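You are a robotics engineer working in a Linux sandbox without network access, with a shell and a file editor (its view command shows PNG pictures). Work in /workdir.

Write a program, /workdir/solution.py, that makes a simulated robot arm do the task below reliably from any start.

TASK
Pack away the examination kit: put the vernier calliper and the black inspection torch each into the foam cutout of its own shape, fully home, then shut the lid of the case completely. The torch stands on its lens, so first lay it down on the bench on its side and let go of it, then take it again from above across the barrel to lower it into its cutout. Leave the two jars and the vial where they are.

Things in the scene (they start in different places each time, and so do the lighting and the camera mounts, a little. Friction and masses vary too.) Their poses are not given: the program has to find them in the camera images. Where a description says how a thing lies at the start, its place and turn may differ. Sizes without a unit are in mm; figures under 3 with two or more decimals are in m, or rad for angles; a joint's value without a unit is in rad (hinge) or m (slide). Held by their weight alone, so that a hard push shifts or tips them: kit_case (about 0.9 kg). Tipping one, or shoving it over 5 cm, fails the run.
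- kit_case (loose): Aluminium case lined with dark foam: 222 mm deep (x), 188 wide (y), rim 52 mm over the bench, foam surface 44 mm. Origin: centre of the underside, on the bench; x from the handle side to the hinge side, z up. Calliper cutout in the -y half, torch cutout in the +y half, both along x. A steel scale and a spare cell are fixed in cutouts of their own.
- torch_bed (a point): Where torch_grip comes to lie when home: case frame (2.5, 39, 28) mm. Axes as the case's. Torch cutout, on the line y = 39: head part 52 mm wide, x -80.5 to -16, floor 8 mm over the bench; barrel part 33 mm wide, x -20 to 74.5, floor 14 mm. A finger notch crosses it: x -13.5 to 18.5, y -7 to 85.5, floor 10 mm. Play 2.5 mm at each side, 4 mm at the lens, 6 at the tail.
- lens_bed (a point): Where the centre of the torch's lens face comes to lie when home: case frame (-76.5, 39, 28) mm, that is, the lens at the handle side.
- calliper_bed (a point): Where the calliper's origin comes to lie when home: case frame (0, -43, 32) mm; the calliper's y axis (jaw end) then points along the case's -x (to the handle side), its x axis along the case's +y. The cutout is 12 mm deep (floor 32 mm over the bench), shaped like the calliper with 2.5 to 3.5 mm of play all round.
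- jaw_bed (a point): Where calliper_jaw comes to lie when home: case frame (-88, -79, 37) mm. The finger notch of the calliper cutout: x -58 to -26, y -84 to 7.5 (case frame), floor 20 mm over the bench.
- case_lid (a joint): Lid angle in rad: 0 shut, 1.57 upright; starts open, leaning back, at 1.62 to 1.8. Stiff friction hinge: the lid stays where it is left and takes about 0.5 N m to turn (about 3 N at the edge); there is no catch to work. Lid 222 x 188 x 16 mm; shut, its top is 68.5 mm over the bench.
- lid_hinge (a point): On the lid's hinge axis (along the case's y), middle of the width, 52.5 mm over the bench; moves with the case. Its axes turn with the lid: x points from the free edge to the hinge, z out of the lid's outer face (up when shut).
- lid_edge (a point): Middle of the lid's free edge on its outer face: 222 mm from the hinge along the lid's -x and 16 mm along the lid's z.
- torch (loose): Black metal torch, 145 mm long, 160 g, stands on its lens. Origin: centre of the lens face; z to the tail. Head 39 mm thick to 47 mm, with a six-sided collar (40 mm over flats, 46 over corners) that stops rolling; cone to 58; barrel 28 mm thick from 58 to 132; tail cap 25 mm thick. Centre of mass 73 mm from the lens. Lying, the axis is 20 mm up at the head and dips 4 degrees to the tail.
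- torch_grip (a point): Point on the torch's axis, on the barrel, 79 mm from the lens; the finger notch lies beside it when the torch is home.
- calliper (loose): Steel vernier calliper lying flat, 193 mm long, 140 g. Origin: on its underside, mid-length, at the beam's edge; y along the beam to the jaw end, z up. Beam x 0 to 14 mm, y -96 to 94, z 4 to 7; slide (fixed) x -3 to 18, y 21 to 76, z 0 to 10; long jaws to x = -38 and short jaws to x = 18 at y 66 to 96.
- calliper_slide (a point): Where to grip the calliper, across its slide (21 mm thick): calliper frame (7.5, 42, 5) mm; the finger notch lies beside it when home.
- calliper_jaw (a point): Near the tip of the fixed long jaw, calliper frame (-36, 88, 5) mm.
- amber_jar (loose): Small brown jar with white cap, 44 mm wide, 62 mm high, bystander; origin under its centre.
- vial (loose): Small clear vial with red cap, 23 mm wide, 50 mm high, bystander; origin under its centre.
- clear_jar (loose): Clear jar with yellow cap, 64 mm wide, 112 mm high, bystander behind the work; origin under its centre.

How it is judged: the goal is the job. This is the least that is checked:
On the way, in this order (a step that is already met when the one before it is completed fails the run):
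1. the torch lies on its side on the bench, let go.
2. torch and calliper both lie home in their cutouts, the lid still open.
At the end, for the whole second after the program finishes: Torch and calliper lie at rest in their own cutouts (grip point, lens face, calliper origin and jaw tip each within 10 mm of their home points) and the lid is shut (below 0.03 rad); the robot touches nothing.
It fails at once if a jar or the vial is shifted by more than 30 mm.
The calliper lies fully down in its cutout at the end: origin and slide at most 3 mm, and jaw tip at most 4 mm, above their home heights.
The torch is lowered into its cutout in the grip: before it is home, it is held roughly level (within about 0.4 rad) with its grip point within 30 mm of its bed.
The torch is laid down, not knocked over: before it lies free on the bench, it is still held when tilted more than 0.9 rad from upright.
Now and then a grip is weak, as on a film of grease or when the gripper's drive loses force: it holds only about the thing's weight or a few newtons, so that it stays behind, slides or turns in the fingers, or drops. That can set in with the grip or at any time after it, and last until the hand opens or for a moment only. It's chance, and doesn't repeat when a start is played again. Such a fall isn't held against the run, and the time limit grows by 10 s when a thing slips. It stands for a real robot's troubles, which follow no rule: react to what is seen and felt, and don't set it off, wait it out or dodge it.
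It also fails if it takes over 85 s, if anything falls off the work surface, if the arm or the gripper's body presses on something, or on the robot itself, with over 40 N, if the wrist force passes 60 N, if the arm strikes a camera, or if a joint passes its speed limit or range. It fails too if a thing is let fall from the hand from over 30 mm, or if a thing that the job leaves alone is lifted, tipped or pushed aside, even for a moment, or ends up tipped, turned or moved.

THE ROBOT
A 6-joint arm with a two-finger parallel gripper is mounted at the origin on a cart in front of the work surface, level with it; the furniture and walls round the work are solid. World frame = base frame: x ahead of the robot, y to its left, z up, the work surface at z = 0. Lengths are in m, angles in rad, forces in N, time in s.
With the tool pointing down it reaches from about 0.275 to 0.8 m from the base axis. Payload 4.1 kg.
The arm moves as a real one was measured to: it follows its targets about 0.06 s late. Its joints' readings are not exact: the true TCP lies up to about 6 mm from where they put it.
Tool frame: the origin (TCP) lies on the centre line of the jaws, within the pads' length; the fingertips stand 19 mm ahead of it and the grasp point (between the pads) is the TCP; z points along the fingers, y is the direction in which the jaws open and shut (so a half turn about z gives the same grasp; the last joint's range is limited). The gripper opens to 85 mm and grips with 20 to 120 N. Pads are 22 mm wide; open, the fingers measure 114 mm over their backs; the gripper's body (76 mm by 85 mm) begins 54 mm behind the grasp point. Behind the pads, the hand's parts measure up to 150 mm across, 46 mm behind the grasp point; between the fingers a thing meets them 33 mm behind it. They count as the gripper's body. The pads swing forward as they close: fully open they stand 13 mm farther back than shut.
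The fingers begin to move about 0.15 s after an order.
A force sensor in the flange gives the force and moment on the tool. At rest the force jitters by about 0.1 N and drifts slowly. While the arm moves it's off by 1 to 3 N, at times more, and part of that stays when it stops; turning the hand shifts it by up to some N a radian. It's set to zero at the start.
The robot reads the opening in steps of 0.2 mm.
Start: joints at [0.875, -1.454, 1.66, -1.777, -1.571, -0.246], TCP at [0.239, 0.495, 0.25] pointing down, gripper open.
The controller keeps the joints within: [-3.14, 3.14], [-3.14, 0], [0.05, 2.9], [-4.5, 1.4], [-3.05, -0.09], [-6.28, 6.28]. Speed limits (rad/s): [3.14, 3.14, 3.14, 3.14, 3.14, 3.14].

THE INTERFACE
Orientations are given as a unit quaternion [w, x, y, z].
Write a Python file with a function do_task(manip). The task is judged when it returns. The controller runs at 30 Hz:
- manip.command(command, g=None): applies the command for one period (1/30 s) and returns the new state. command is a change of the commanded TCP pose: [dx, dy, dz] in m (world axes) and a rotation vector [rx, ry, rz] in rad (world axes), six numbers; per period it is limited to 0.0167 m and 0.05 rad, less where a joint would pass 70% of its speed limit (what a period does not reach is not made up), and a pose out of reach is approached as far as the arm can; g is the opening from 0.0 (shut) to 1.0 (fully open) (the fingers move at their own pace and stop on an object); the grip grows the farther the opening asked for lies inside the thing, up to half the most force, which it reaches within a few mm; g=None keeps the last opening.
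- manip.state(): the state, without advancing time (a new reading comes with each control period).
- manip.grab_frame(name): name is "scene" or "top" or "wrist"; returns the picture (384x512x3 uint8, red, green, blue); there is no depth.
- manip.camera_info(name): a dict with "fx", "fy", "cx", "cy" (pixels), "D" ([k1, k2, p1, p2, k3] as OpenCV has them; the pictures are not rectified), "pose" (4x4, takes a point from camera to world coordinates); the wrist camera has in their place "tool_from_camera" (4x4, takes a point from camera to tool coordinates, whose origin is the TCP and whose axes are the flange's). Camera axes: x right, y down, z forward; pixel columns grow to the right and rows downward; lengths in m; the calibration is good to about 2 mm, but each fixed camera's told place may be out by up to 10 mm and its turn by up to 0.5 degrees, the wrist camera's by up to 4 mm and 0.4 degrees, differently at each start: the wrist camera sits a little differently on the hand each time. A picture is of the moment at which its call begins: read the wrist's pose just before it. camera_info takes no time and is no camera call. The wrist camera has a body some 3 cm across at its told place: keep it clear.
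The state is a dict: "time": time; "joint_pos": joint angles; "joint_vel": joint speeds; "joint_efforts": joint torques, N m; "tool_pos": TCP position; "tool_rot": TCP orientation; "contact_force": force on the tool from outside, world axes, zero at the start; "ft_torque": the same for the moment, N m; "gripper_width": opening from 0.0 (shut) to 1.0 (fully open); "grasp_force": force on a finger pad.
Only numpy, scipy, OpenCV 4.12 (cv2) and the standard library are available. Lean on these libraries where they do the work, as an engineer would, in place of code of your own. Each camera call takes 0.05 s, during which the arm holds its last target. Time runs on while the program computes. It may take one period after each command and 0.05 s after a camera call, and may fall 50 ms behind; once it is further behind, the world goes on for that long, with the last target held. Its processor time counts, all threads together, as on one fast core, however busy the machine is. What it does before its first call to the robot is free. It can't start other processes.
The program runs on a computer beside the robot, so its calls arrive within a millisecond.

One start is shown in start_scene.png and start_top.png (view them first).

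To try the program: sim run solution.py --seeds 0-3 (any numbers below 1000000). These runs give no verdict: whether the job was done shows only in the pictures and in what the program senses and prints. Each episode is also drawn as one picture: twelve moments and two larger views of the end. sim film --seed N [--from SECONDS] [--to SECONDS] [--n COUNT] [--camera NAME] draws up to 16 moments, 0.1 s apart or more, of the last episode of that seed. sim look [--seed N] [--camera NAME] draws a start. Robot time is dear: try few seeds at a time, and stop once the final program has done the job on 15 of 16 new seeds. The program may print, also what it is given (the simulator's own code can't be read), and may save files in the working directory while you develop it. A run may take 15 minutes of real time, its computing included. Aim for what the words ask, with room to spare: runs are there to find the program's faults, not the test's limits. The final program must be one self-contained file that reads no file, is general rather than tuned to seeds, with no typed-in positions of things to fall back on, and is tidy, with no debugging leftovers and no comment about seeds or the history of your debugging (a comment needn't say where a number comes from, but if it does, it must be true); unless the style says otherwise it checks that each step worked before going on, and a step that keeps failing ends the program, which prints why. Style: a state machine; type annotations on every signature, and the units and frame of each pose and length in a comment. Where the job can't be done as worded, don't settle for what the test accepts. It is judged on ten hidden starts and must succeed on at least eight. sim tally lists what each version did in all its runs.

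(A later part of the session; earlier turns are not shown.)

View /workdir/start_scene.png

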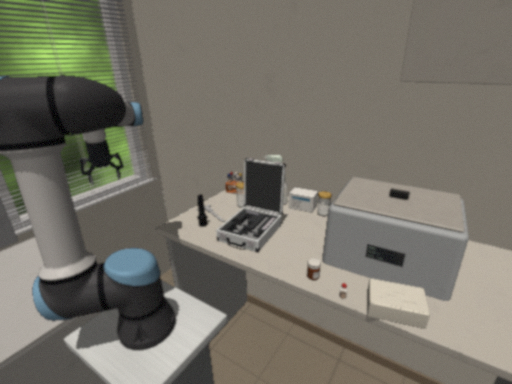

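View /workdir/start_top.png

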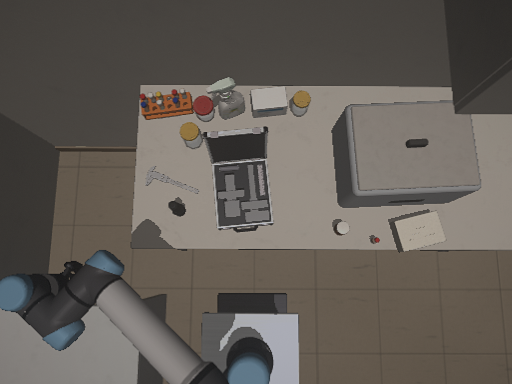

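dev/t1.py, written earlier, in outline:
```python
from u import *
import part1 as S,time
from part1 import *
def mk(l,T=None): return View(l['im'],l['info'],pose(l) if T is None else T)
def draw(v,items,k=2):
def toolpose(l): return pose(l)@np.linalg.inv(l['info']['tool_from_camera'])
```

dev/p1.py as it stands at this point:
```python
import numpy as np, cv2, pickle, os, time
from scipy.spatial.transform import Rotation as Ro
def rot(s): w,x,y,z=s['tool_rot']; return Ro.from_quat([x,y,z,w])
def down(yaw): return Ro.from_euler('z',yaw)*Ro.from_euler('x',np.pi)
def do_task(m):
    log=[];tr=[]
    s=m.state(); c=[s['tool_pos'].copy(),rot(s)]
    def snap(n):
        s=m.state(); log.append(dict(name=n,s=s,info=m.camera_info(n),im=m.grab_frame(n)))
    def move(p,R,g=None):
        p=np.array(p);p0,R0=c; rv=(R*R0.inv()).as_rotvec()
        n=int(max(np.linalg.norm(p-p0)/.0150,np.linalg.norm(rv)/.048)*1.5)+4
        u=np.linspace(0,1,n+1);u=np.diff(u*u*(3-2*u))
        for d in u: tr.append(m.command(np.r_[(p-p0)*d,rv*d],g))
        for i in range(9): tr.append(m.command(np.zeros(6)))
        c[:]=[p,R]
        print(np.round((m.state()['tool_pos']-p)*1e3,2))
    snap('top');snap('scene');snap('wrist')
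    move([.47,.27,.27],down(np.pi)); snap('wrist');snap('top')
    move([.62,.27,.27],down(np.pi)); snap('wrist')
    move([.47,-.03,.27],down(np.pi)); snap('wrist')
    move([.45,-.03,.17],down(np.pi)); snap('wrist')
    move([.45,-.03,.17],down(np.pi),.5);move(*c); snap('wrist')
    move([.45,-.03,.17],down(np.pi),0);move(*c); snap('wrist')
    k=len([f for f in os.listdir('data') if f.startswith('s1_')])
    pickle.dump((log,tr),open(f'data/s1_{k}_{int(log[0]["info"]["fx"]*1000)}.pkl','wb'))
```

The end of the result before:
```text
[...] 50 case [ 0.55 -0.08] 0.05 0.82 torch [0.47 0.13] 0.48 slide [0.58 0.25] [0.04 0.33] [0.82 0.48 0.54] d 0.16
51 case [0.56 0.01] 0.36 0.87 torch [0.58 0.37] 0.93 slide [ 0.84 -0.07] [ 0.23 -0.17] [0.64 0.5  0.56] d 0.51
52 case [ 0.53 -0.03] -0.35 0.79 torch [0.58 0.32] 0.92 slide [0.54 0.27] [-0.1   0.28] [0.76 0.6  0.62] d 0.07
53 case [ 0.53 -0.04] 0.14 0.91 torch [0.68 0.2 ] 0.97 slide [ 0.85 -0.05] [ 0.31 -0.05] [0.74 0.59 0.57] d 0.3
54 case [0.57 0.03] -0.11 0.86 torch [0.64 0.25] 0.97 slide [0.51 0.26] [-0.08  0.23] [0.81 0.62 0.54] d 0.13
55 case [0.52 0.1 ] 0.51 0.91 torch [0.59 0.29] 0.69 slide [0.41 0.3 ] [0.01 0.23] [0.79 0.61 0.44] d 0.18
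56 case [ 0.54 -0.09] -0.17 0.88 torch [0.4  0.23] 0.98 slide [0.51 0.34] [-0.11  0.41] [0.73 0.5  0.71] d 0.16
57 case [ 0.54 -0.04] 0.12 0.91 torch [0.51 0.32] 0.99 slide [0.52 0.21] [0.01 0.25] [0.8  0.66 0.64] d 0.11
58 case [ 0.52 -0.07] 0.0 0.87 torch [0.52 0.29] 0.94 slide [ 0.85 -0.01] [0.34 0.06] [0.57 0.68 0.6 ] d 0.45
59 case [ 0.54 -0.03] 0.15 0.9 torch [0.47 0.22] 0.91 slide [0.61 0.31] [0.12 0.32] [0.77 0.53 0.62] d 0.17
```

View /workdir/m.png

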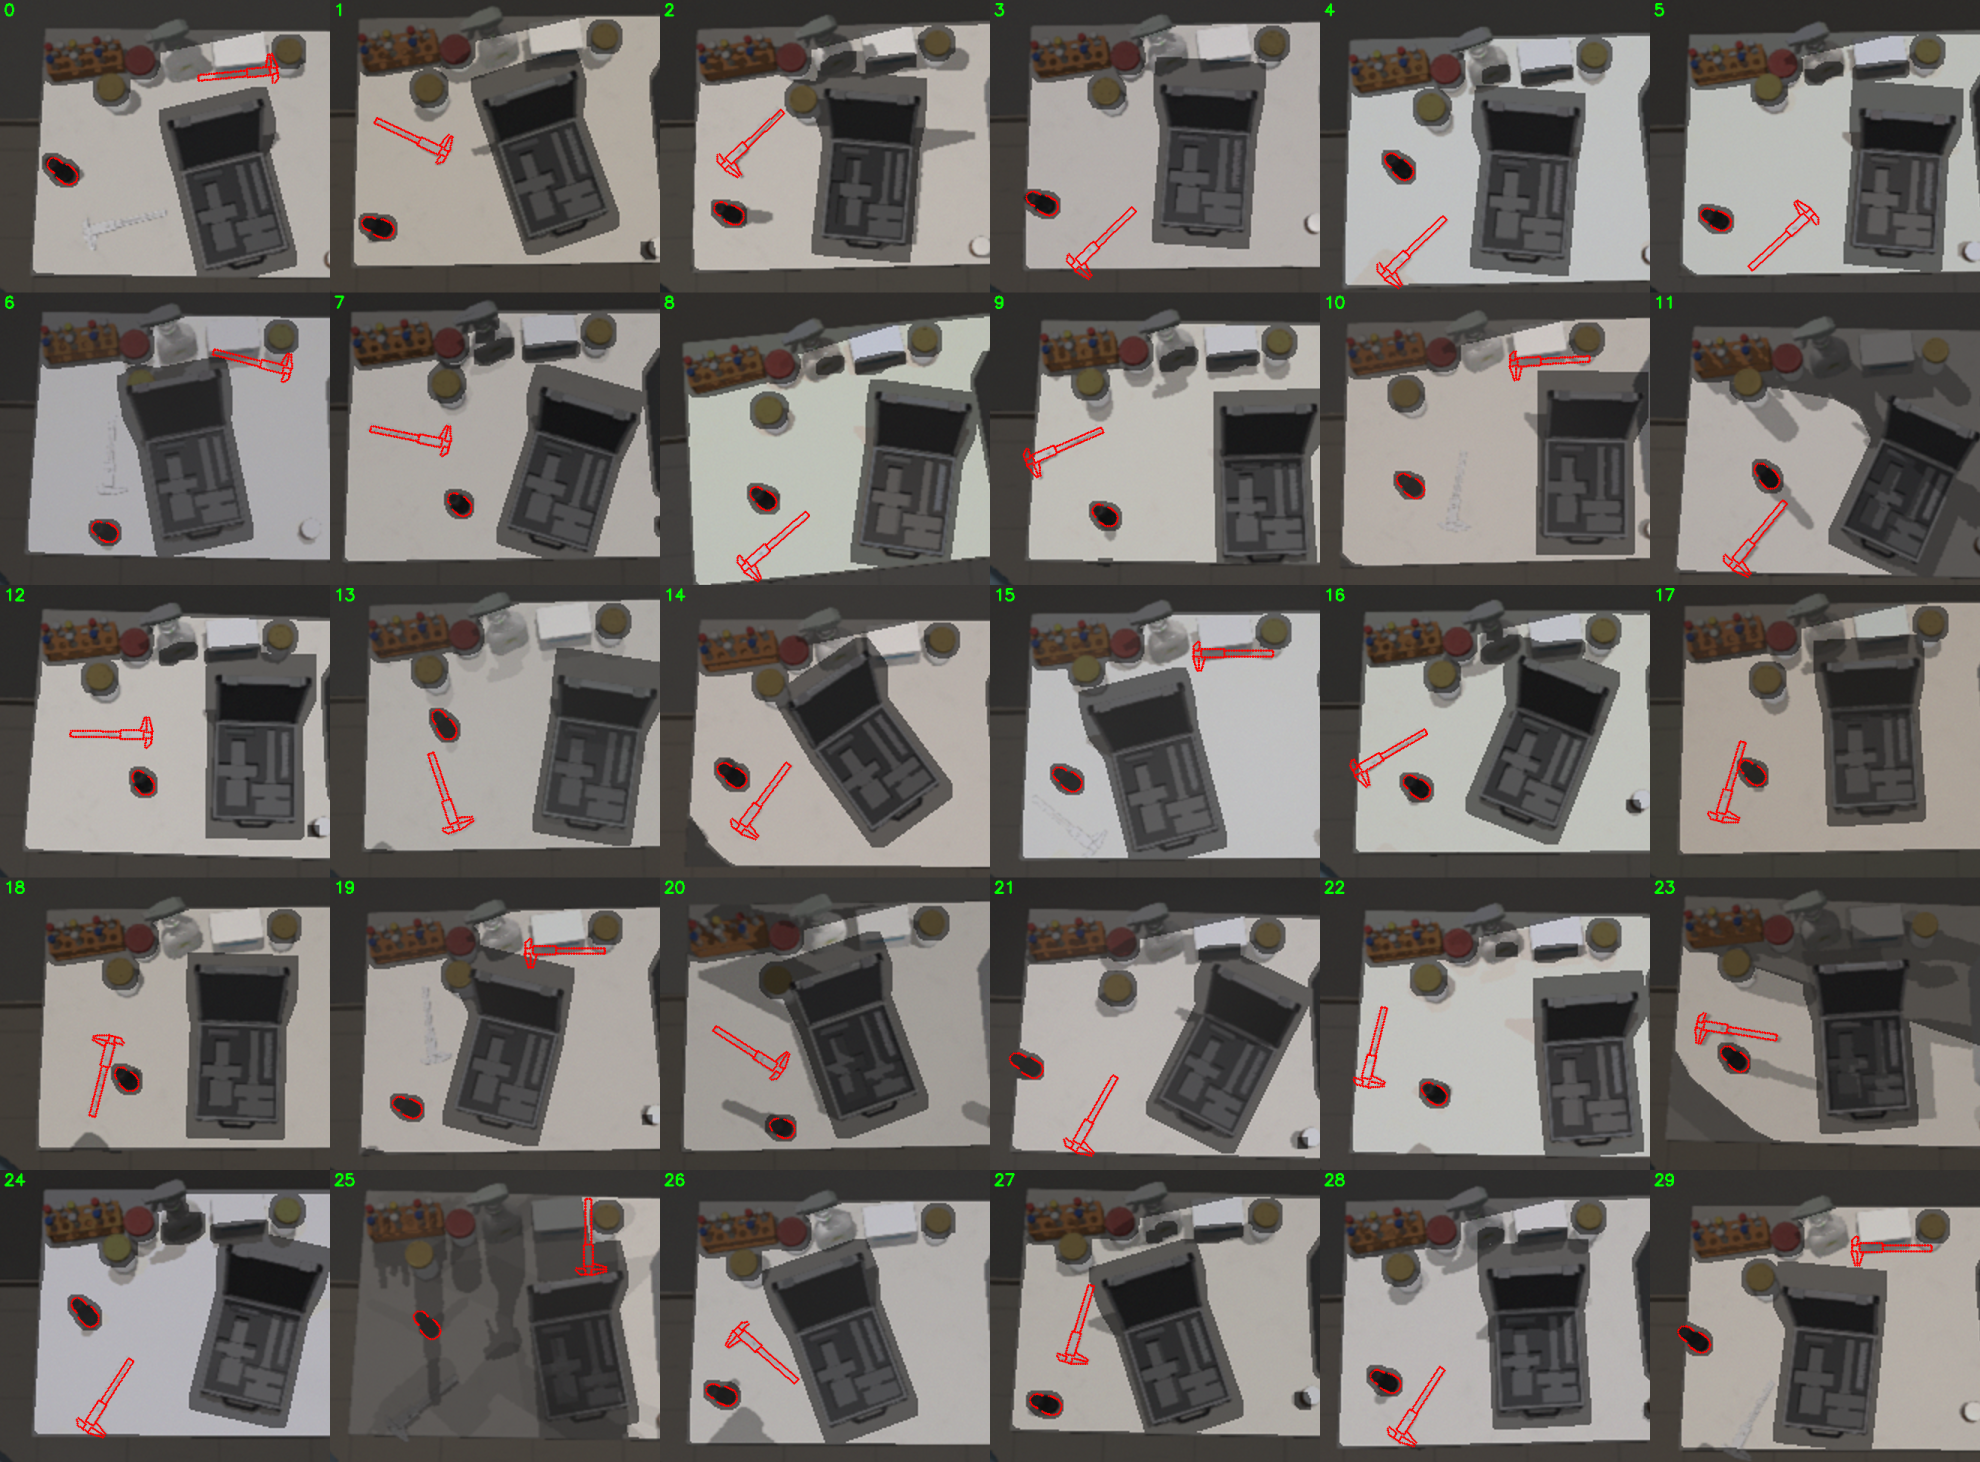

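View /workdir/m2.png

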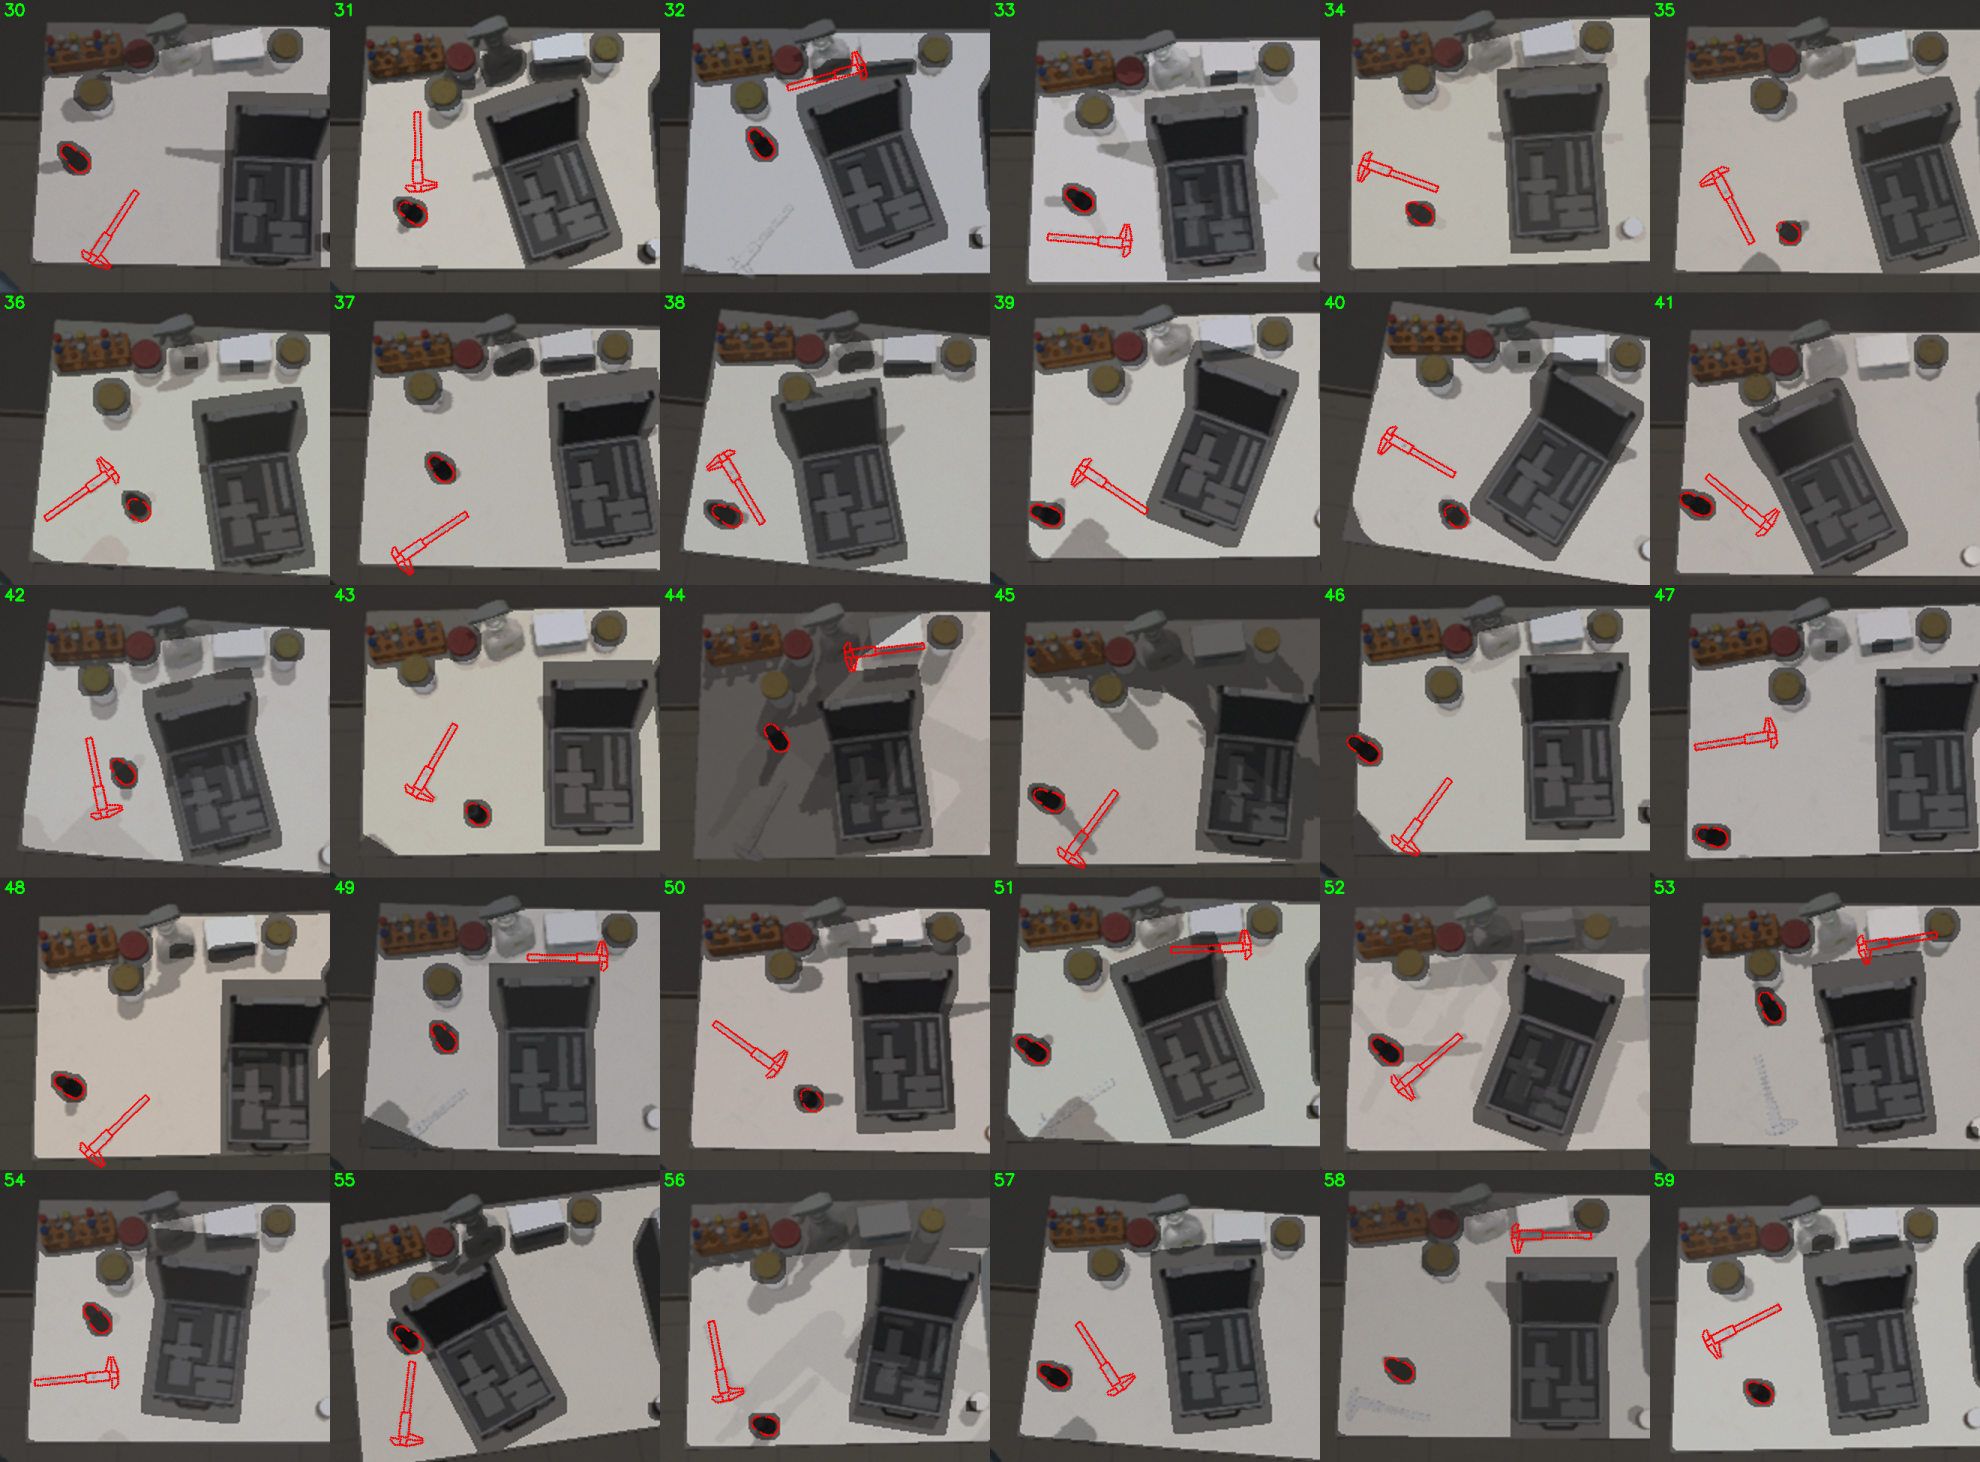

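```bash
cd /workdir; python3 - <<'E'
s=open('dev/p1.py').read()
a=s.index("    snap('top');snap('scene')")
s=s[:a]+'''    snap('top');snap('wrist')
    move([.48,.27,.32],down(np.pi)); snap('wrist')
    move([.49,-.03,.22],down(np.pi)); snap('wrist')
    move([.46,-.03,.14],down(np.pi)); snap('wrist')
    move([.48,-.03,.20],down(np.pi/2)); snap('wrist')
    move([.48,-.03,.20],down(np.pi)); snap('wrist')
    move([.48,-.03,.20],down(1.5*np.pi)); snap('wrist')
    move([.48,.14,.20],down(np.pi),.25);move([.48,.14,.035],down(np.pi))
    f0=m.state()['contact_force']
    for i in range(60):
        s=m.command([0,0,-.0005,0,0,0]);f=s['contact_force']-f0
        if s['tool_pos'][2]<.026:print(round(s['tool_pos'][2]*1e3,2),round(35-.5*(i+1),1),f.round(1))
        if f[2]>5:break
    for i in range(6):
        s=m.command(np.zeros(6));print(round(s['tool_pos'][2]*1e3,2),(s['contact_force']-f0).round(1))
    for i in range(5):m.command([0,0,.004,0,0,0])
    pickle.dump((log,tr),open(f'data/s2_{int(log[0]["info"]["pose"][0,3]*1e5)}.pkl','wb'))
'''
open('dev/p2.py','w').write(s)
E
sim run dev/p2.py --seeds 10; sim run dev/p2.py --seeds 44
```

```text
seed 10: ran (16.4 s)
  peaks (forces smoothed over 0.04 s; joint_speed as a share of its limit): {'wrist_N': 17.94, 'joint_speed': 0.56}
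  printed:
    [ 0.02 -0.02  0.05]
    [ 0.01 -0.02 -0.  ]
    [ 0.01 -0.01  0.01]
    [0.02 0.02 0.02]
    [ 0.03 -0.02  0.04]
    [ 0.  0. -0.]
    [0.02 0.   0.03]
    [ 0.   -0.01 -0.  ]
    29.89 [-4.1  0.2 19.4]
    29.9 [-3.6 -0.1 18.2]
    29.9 [-3.5 -0.1 17.4]
    29.92 [-3.3 -0.3 16.5]
    29.92 [-3.  -0.1 16.1]
    29.93 [-3.1 -0.1 15.8]
seed 10 drawn, picture: /workdir/pics/film_5_10.png
1 run
seed 44: ran (17.1 s)
  peaks (forces smoothed over 0.04 s; joint_speed as a share of its limit): {'wrist_N': 37.47, 'joint_speed': 0.56}
  printed:
    [-0.01 -0.02 -0.  ]
    [ 0.   -0.02 -0.02]
    [-0.01 -0.01 -0.02]
    [-0.02 -0.   -0.02]
    [-0.01 -0.01 -0.01]
    [-0.01  0.   -0.02]
    [-0.01 -0.02 -0.02]
    [-0.02 -0.02 -0.04]
    25.71 25.0 [0.5 0.2 0.3]
    25.22 24.5 [0.1 0.1 0.2]
    24.7 24.0 [0.2 0.1 0.4]
    24.19 23.5 [-0.  -0.1  0. ]
    23.7 23.0 [-0.   0.1 -0. ]
    23.21 22.5 [-0.2 -0.1  0.2]
    22.71 22.0 [-0.6 -0.   0.3]
    22.21 21.5 [-0.2  0.2  0.5]
    21.72 21.0 [-0.2  0.1  0.2]
    21.21 20.5 [-0.1  0.   0.2]
    20.7 20.0 [0.1 0.1 0.2]
    20.19 19.5 [-0.   0.3 -0. ]
    19.71 19.0 [-0.3  0.5  1. ]
    19.46 18.5 [-14.2  -0.7  29.5]
    19.36 [-19.2  -1.2  38.1]
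    19.4 [-18.2  -1.3  35.6]
    19.44 [-17.2  -1.3  32.9]
    19.43 [-16.9  -1.4  31.6]
    19.46 [-16.4  -1.3  31.3]
    19.45 [-16.3  -1.4  31. ]
seed 44 drawn, picture: /workdir/pics/film_6_44.png
1 run
```

```bash
cd /workdir; cat > dev/t4.py <<'E'
from t1 import *
from scipy.optimize import least_squares
S.PAD_HALF_WIDTH=.01
out=[]
for f in sorted(glob.glob('data/s2_*')):
    log=pickle.load(open(f,'rb'))[0];tc0=log[1]['info']['tool_from_camera']
    p,s=fit([mk(log[i],tc0) for i in (1,2)],open_pads_outline,np.eye(4),[.004]*3+[1e-5]*3,(16,12,8,6,4,3,2,2));print('pads',p[:3,3]*1e3,s)
    tc=np.linalg.inv(p)@tc0
    def wv(i,tc):
        v=mk(log[i],toolpose(log[i])@tc)
        for part in finger_parts(log[i]['s']['gripper_width']*.085): v.hide(apply(toolpose(log[i]),part))
        return v
    top=mk(log[0])
    case=search(top,case_outline,flat_pose([0,0,-.046],0),np.array([.55,0,.046]),.27,np.arange(-.9,.9,.04),.004)[0]
    c=search(wv(3,tc),case_outline,flat_pose([0,0,-.046],0),case[:3,3]+[0,0,.046],.04,heading(case[:3,0])+np.arange(-.06,.061,.02),.002)[0]
    obs=[]
    for i in range(3,8):
        v=wv(i,tc);c2,s=fit([v],case_outline,c,[.01,.01,.005,.02,.02,.05]);print(i,c2[:3,3]*1e3,Ro.from_matrix(c2[:3,:3]).as_euler('xyz'),s)
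        P,n,d,w=match_edges(v,case_outline(v,c2),2);obs.append((i,v,apply(np.linalg.inv(c2),P),n,(v.project(P)*n).sum(1)+d,w))
    def res(x):
        t=twisted(np.eye(4),x[:6],np.array([0,0,.0]))@tc;cc=twisted(c,x[6:],np.zeros(3));r=[]
        for i,v,P,n,m,w in obs:
            v.pose=toolpose(log[i])@t;r.append(w*((v.project(apply(cc,P))*n).sum(1)-m))
        return np.concatenate(r+[x[2:3]*1e4])
    r=least_squares(res,np.zeros(12),loss='cauchy',f_scale=.4,x_scale=1e-3);print('cam',r.x[:6]*1e3,'case',twisted(c,r.x[6:],np.zeros(3))[:3,3]*1e3,r.x[9:]*1e3,np.median(abs(r.fun)))
    v=wv(2,tc);t=time.process_time()
    ks=search(v,calliper_outline,flat_pose([0,0,-.007],0),np.array([.52,.25,.007]),.18,np.arange(0,6.28,.05),.003,3);print(time.process_time()-t)
    for k in ks[::-1]:
        k,s=fit([v],calliper_outline,k,[.005,.005,.003,.005,.005,.05],(4,3,2,2));print('cal',k[:3,3],heading(k[:3,0]),s)
    out.append(np.hstack([draw(v,[(calliper_outline,k)]),draw(mk(log[2],tc0),[(open_pads_outline,p)],8)[1900:1900+768,500:1300]]))
cv2.imwrite('m.png',np.vstack(out))
E
python3 dev/t4.py
```

View /workdir/m.png

```text
pads [-2.4321 -2.2562  0.1283] 0.918242427387402
3 [ 526.2828 -154.4391   -1.1345] [-0.0013  0.0055 -0.0274] 0.8670904709875096
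4 [ 526.6349 -153.7308   -0.6688] [-0.001   0.0014 -0.0262] 0.8432342803303015
5 [ 525.7917 -154.1482   -1.5903] [-0.0087  0.0062 -0.0269] 0.869436240819172
6 [ 526.4916 -153.9492   -0.6312] [ 0.0003  0.0024 -0.0263] 0.8662027245176385
7 [ 527.1154 -153.5767   -2.2703] [ 0.0003  0.0016 -0.0274] 0.884128427681146
cam [-0.2785  0.0267 -0.     -3.3713  1.7082  7.3483] case [ 525.3333 -154.0322   -1.6673] [ -1.0075   9.0853 -15.2883] 0.16616709487308712
1.019007438
cal [ 0.588   0.4304 -0.0004] -3.1090493163938255 0.5128404187559482
cal [0.4928 0.4061 0.    ] -1.5763100385922035 0.39924786113042465
cal [0.5297 0.135  0.0004] 1.413066377898767 0.8253137730969491
pads [-0.1949 -2.3759 -4.2715] 0.8774803641686405
3 [521.1439  -7.8441  -1.6376] [ 0.004  -0.0022  0.1311] 0.8367032868842272
4 [521.3985  -7.6733  -1.3529] [ 0.0034 -0.009   0.1323] 0.8359488666413912
5 [519.9664  -9.7303  -2.2124] [-0.0057  0.0014  0.1313] 0.8700028076862564
6 [521.134   -7.7058  -1.5375] [ 0.0048 -0.0029  0.1312] 0.8393305524595467
7 [519.4573  -6.1708  -2.3356] [0.011  0.0019 0.1322] 0.8067545530022765
cam [0.7193 0.1957 0.     2.2272 4.0825 8.1394] case [519.8186  -8.3386  -1.9129] [  2.5091   1.6575 -16.6064] 0.17271392386565693
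0.9117248870000001
cal [ 0.5053  0.4079 -0.0001] -1.5791899618582141 0.3168061706602038
cal [0.4443 0.0788 0.0002] 1.6986185766228812 0.39023466195106354
cal [ 0.4451  0.2467 -0.    ] 1.0864274769282312 0.848141943054533
```

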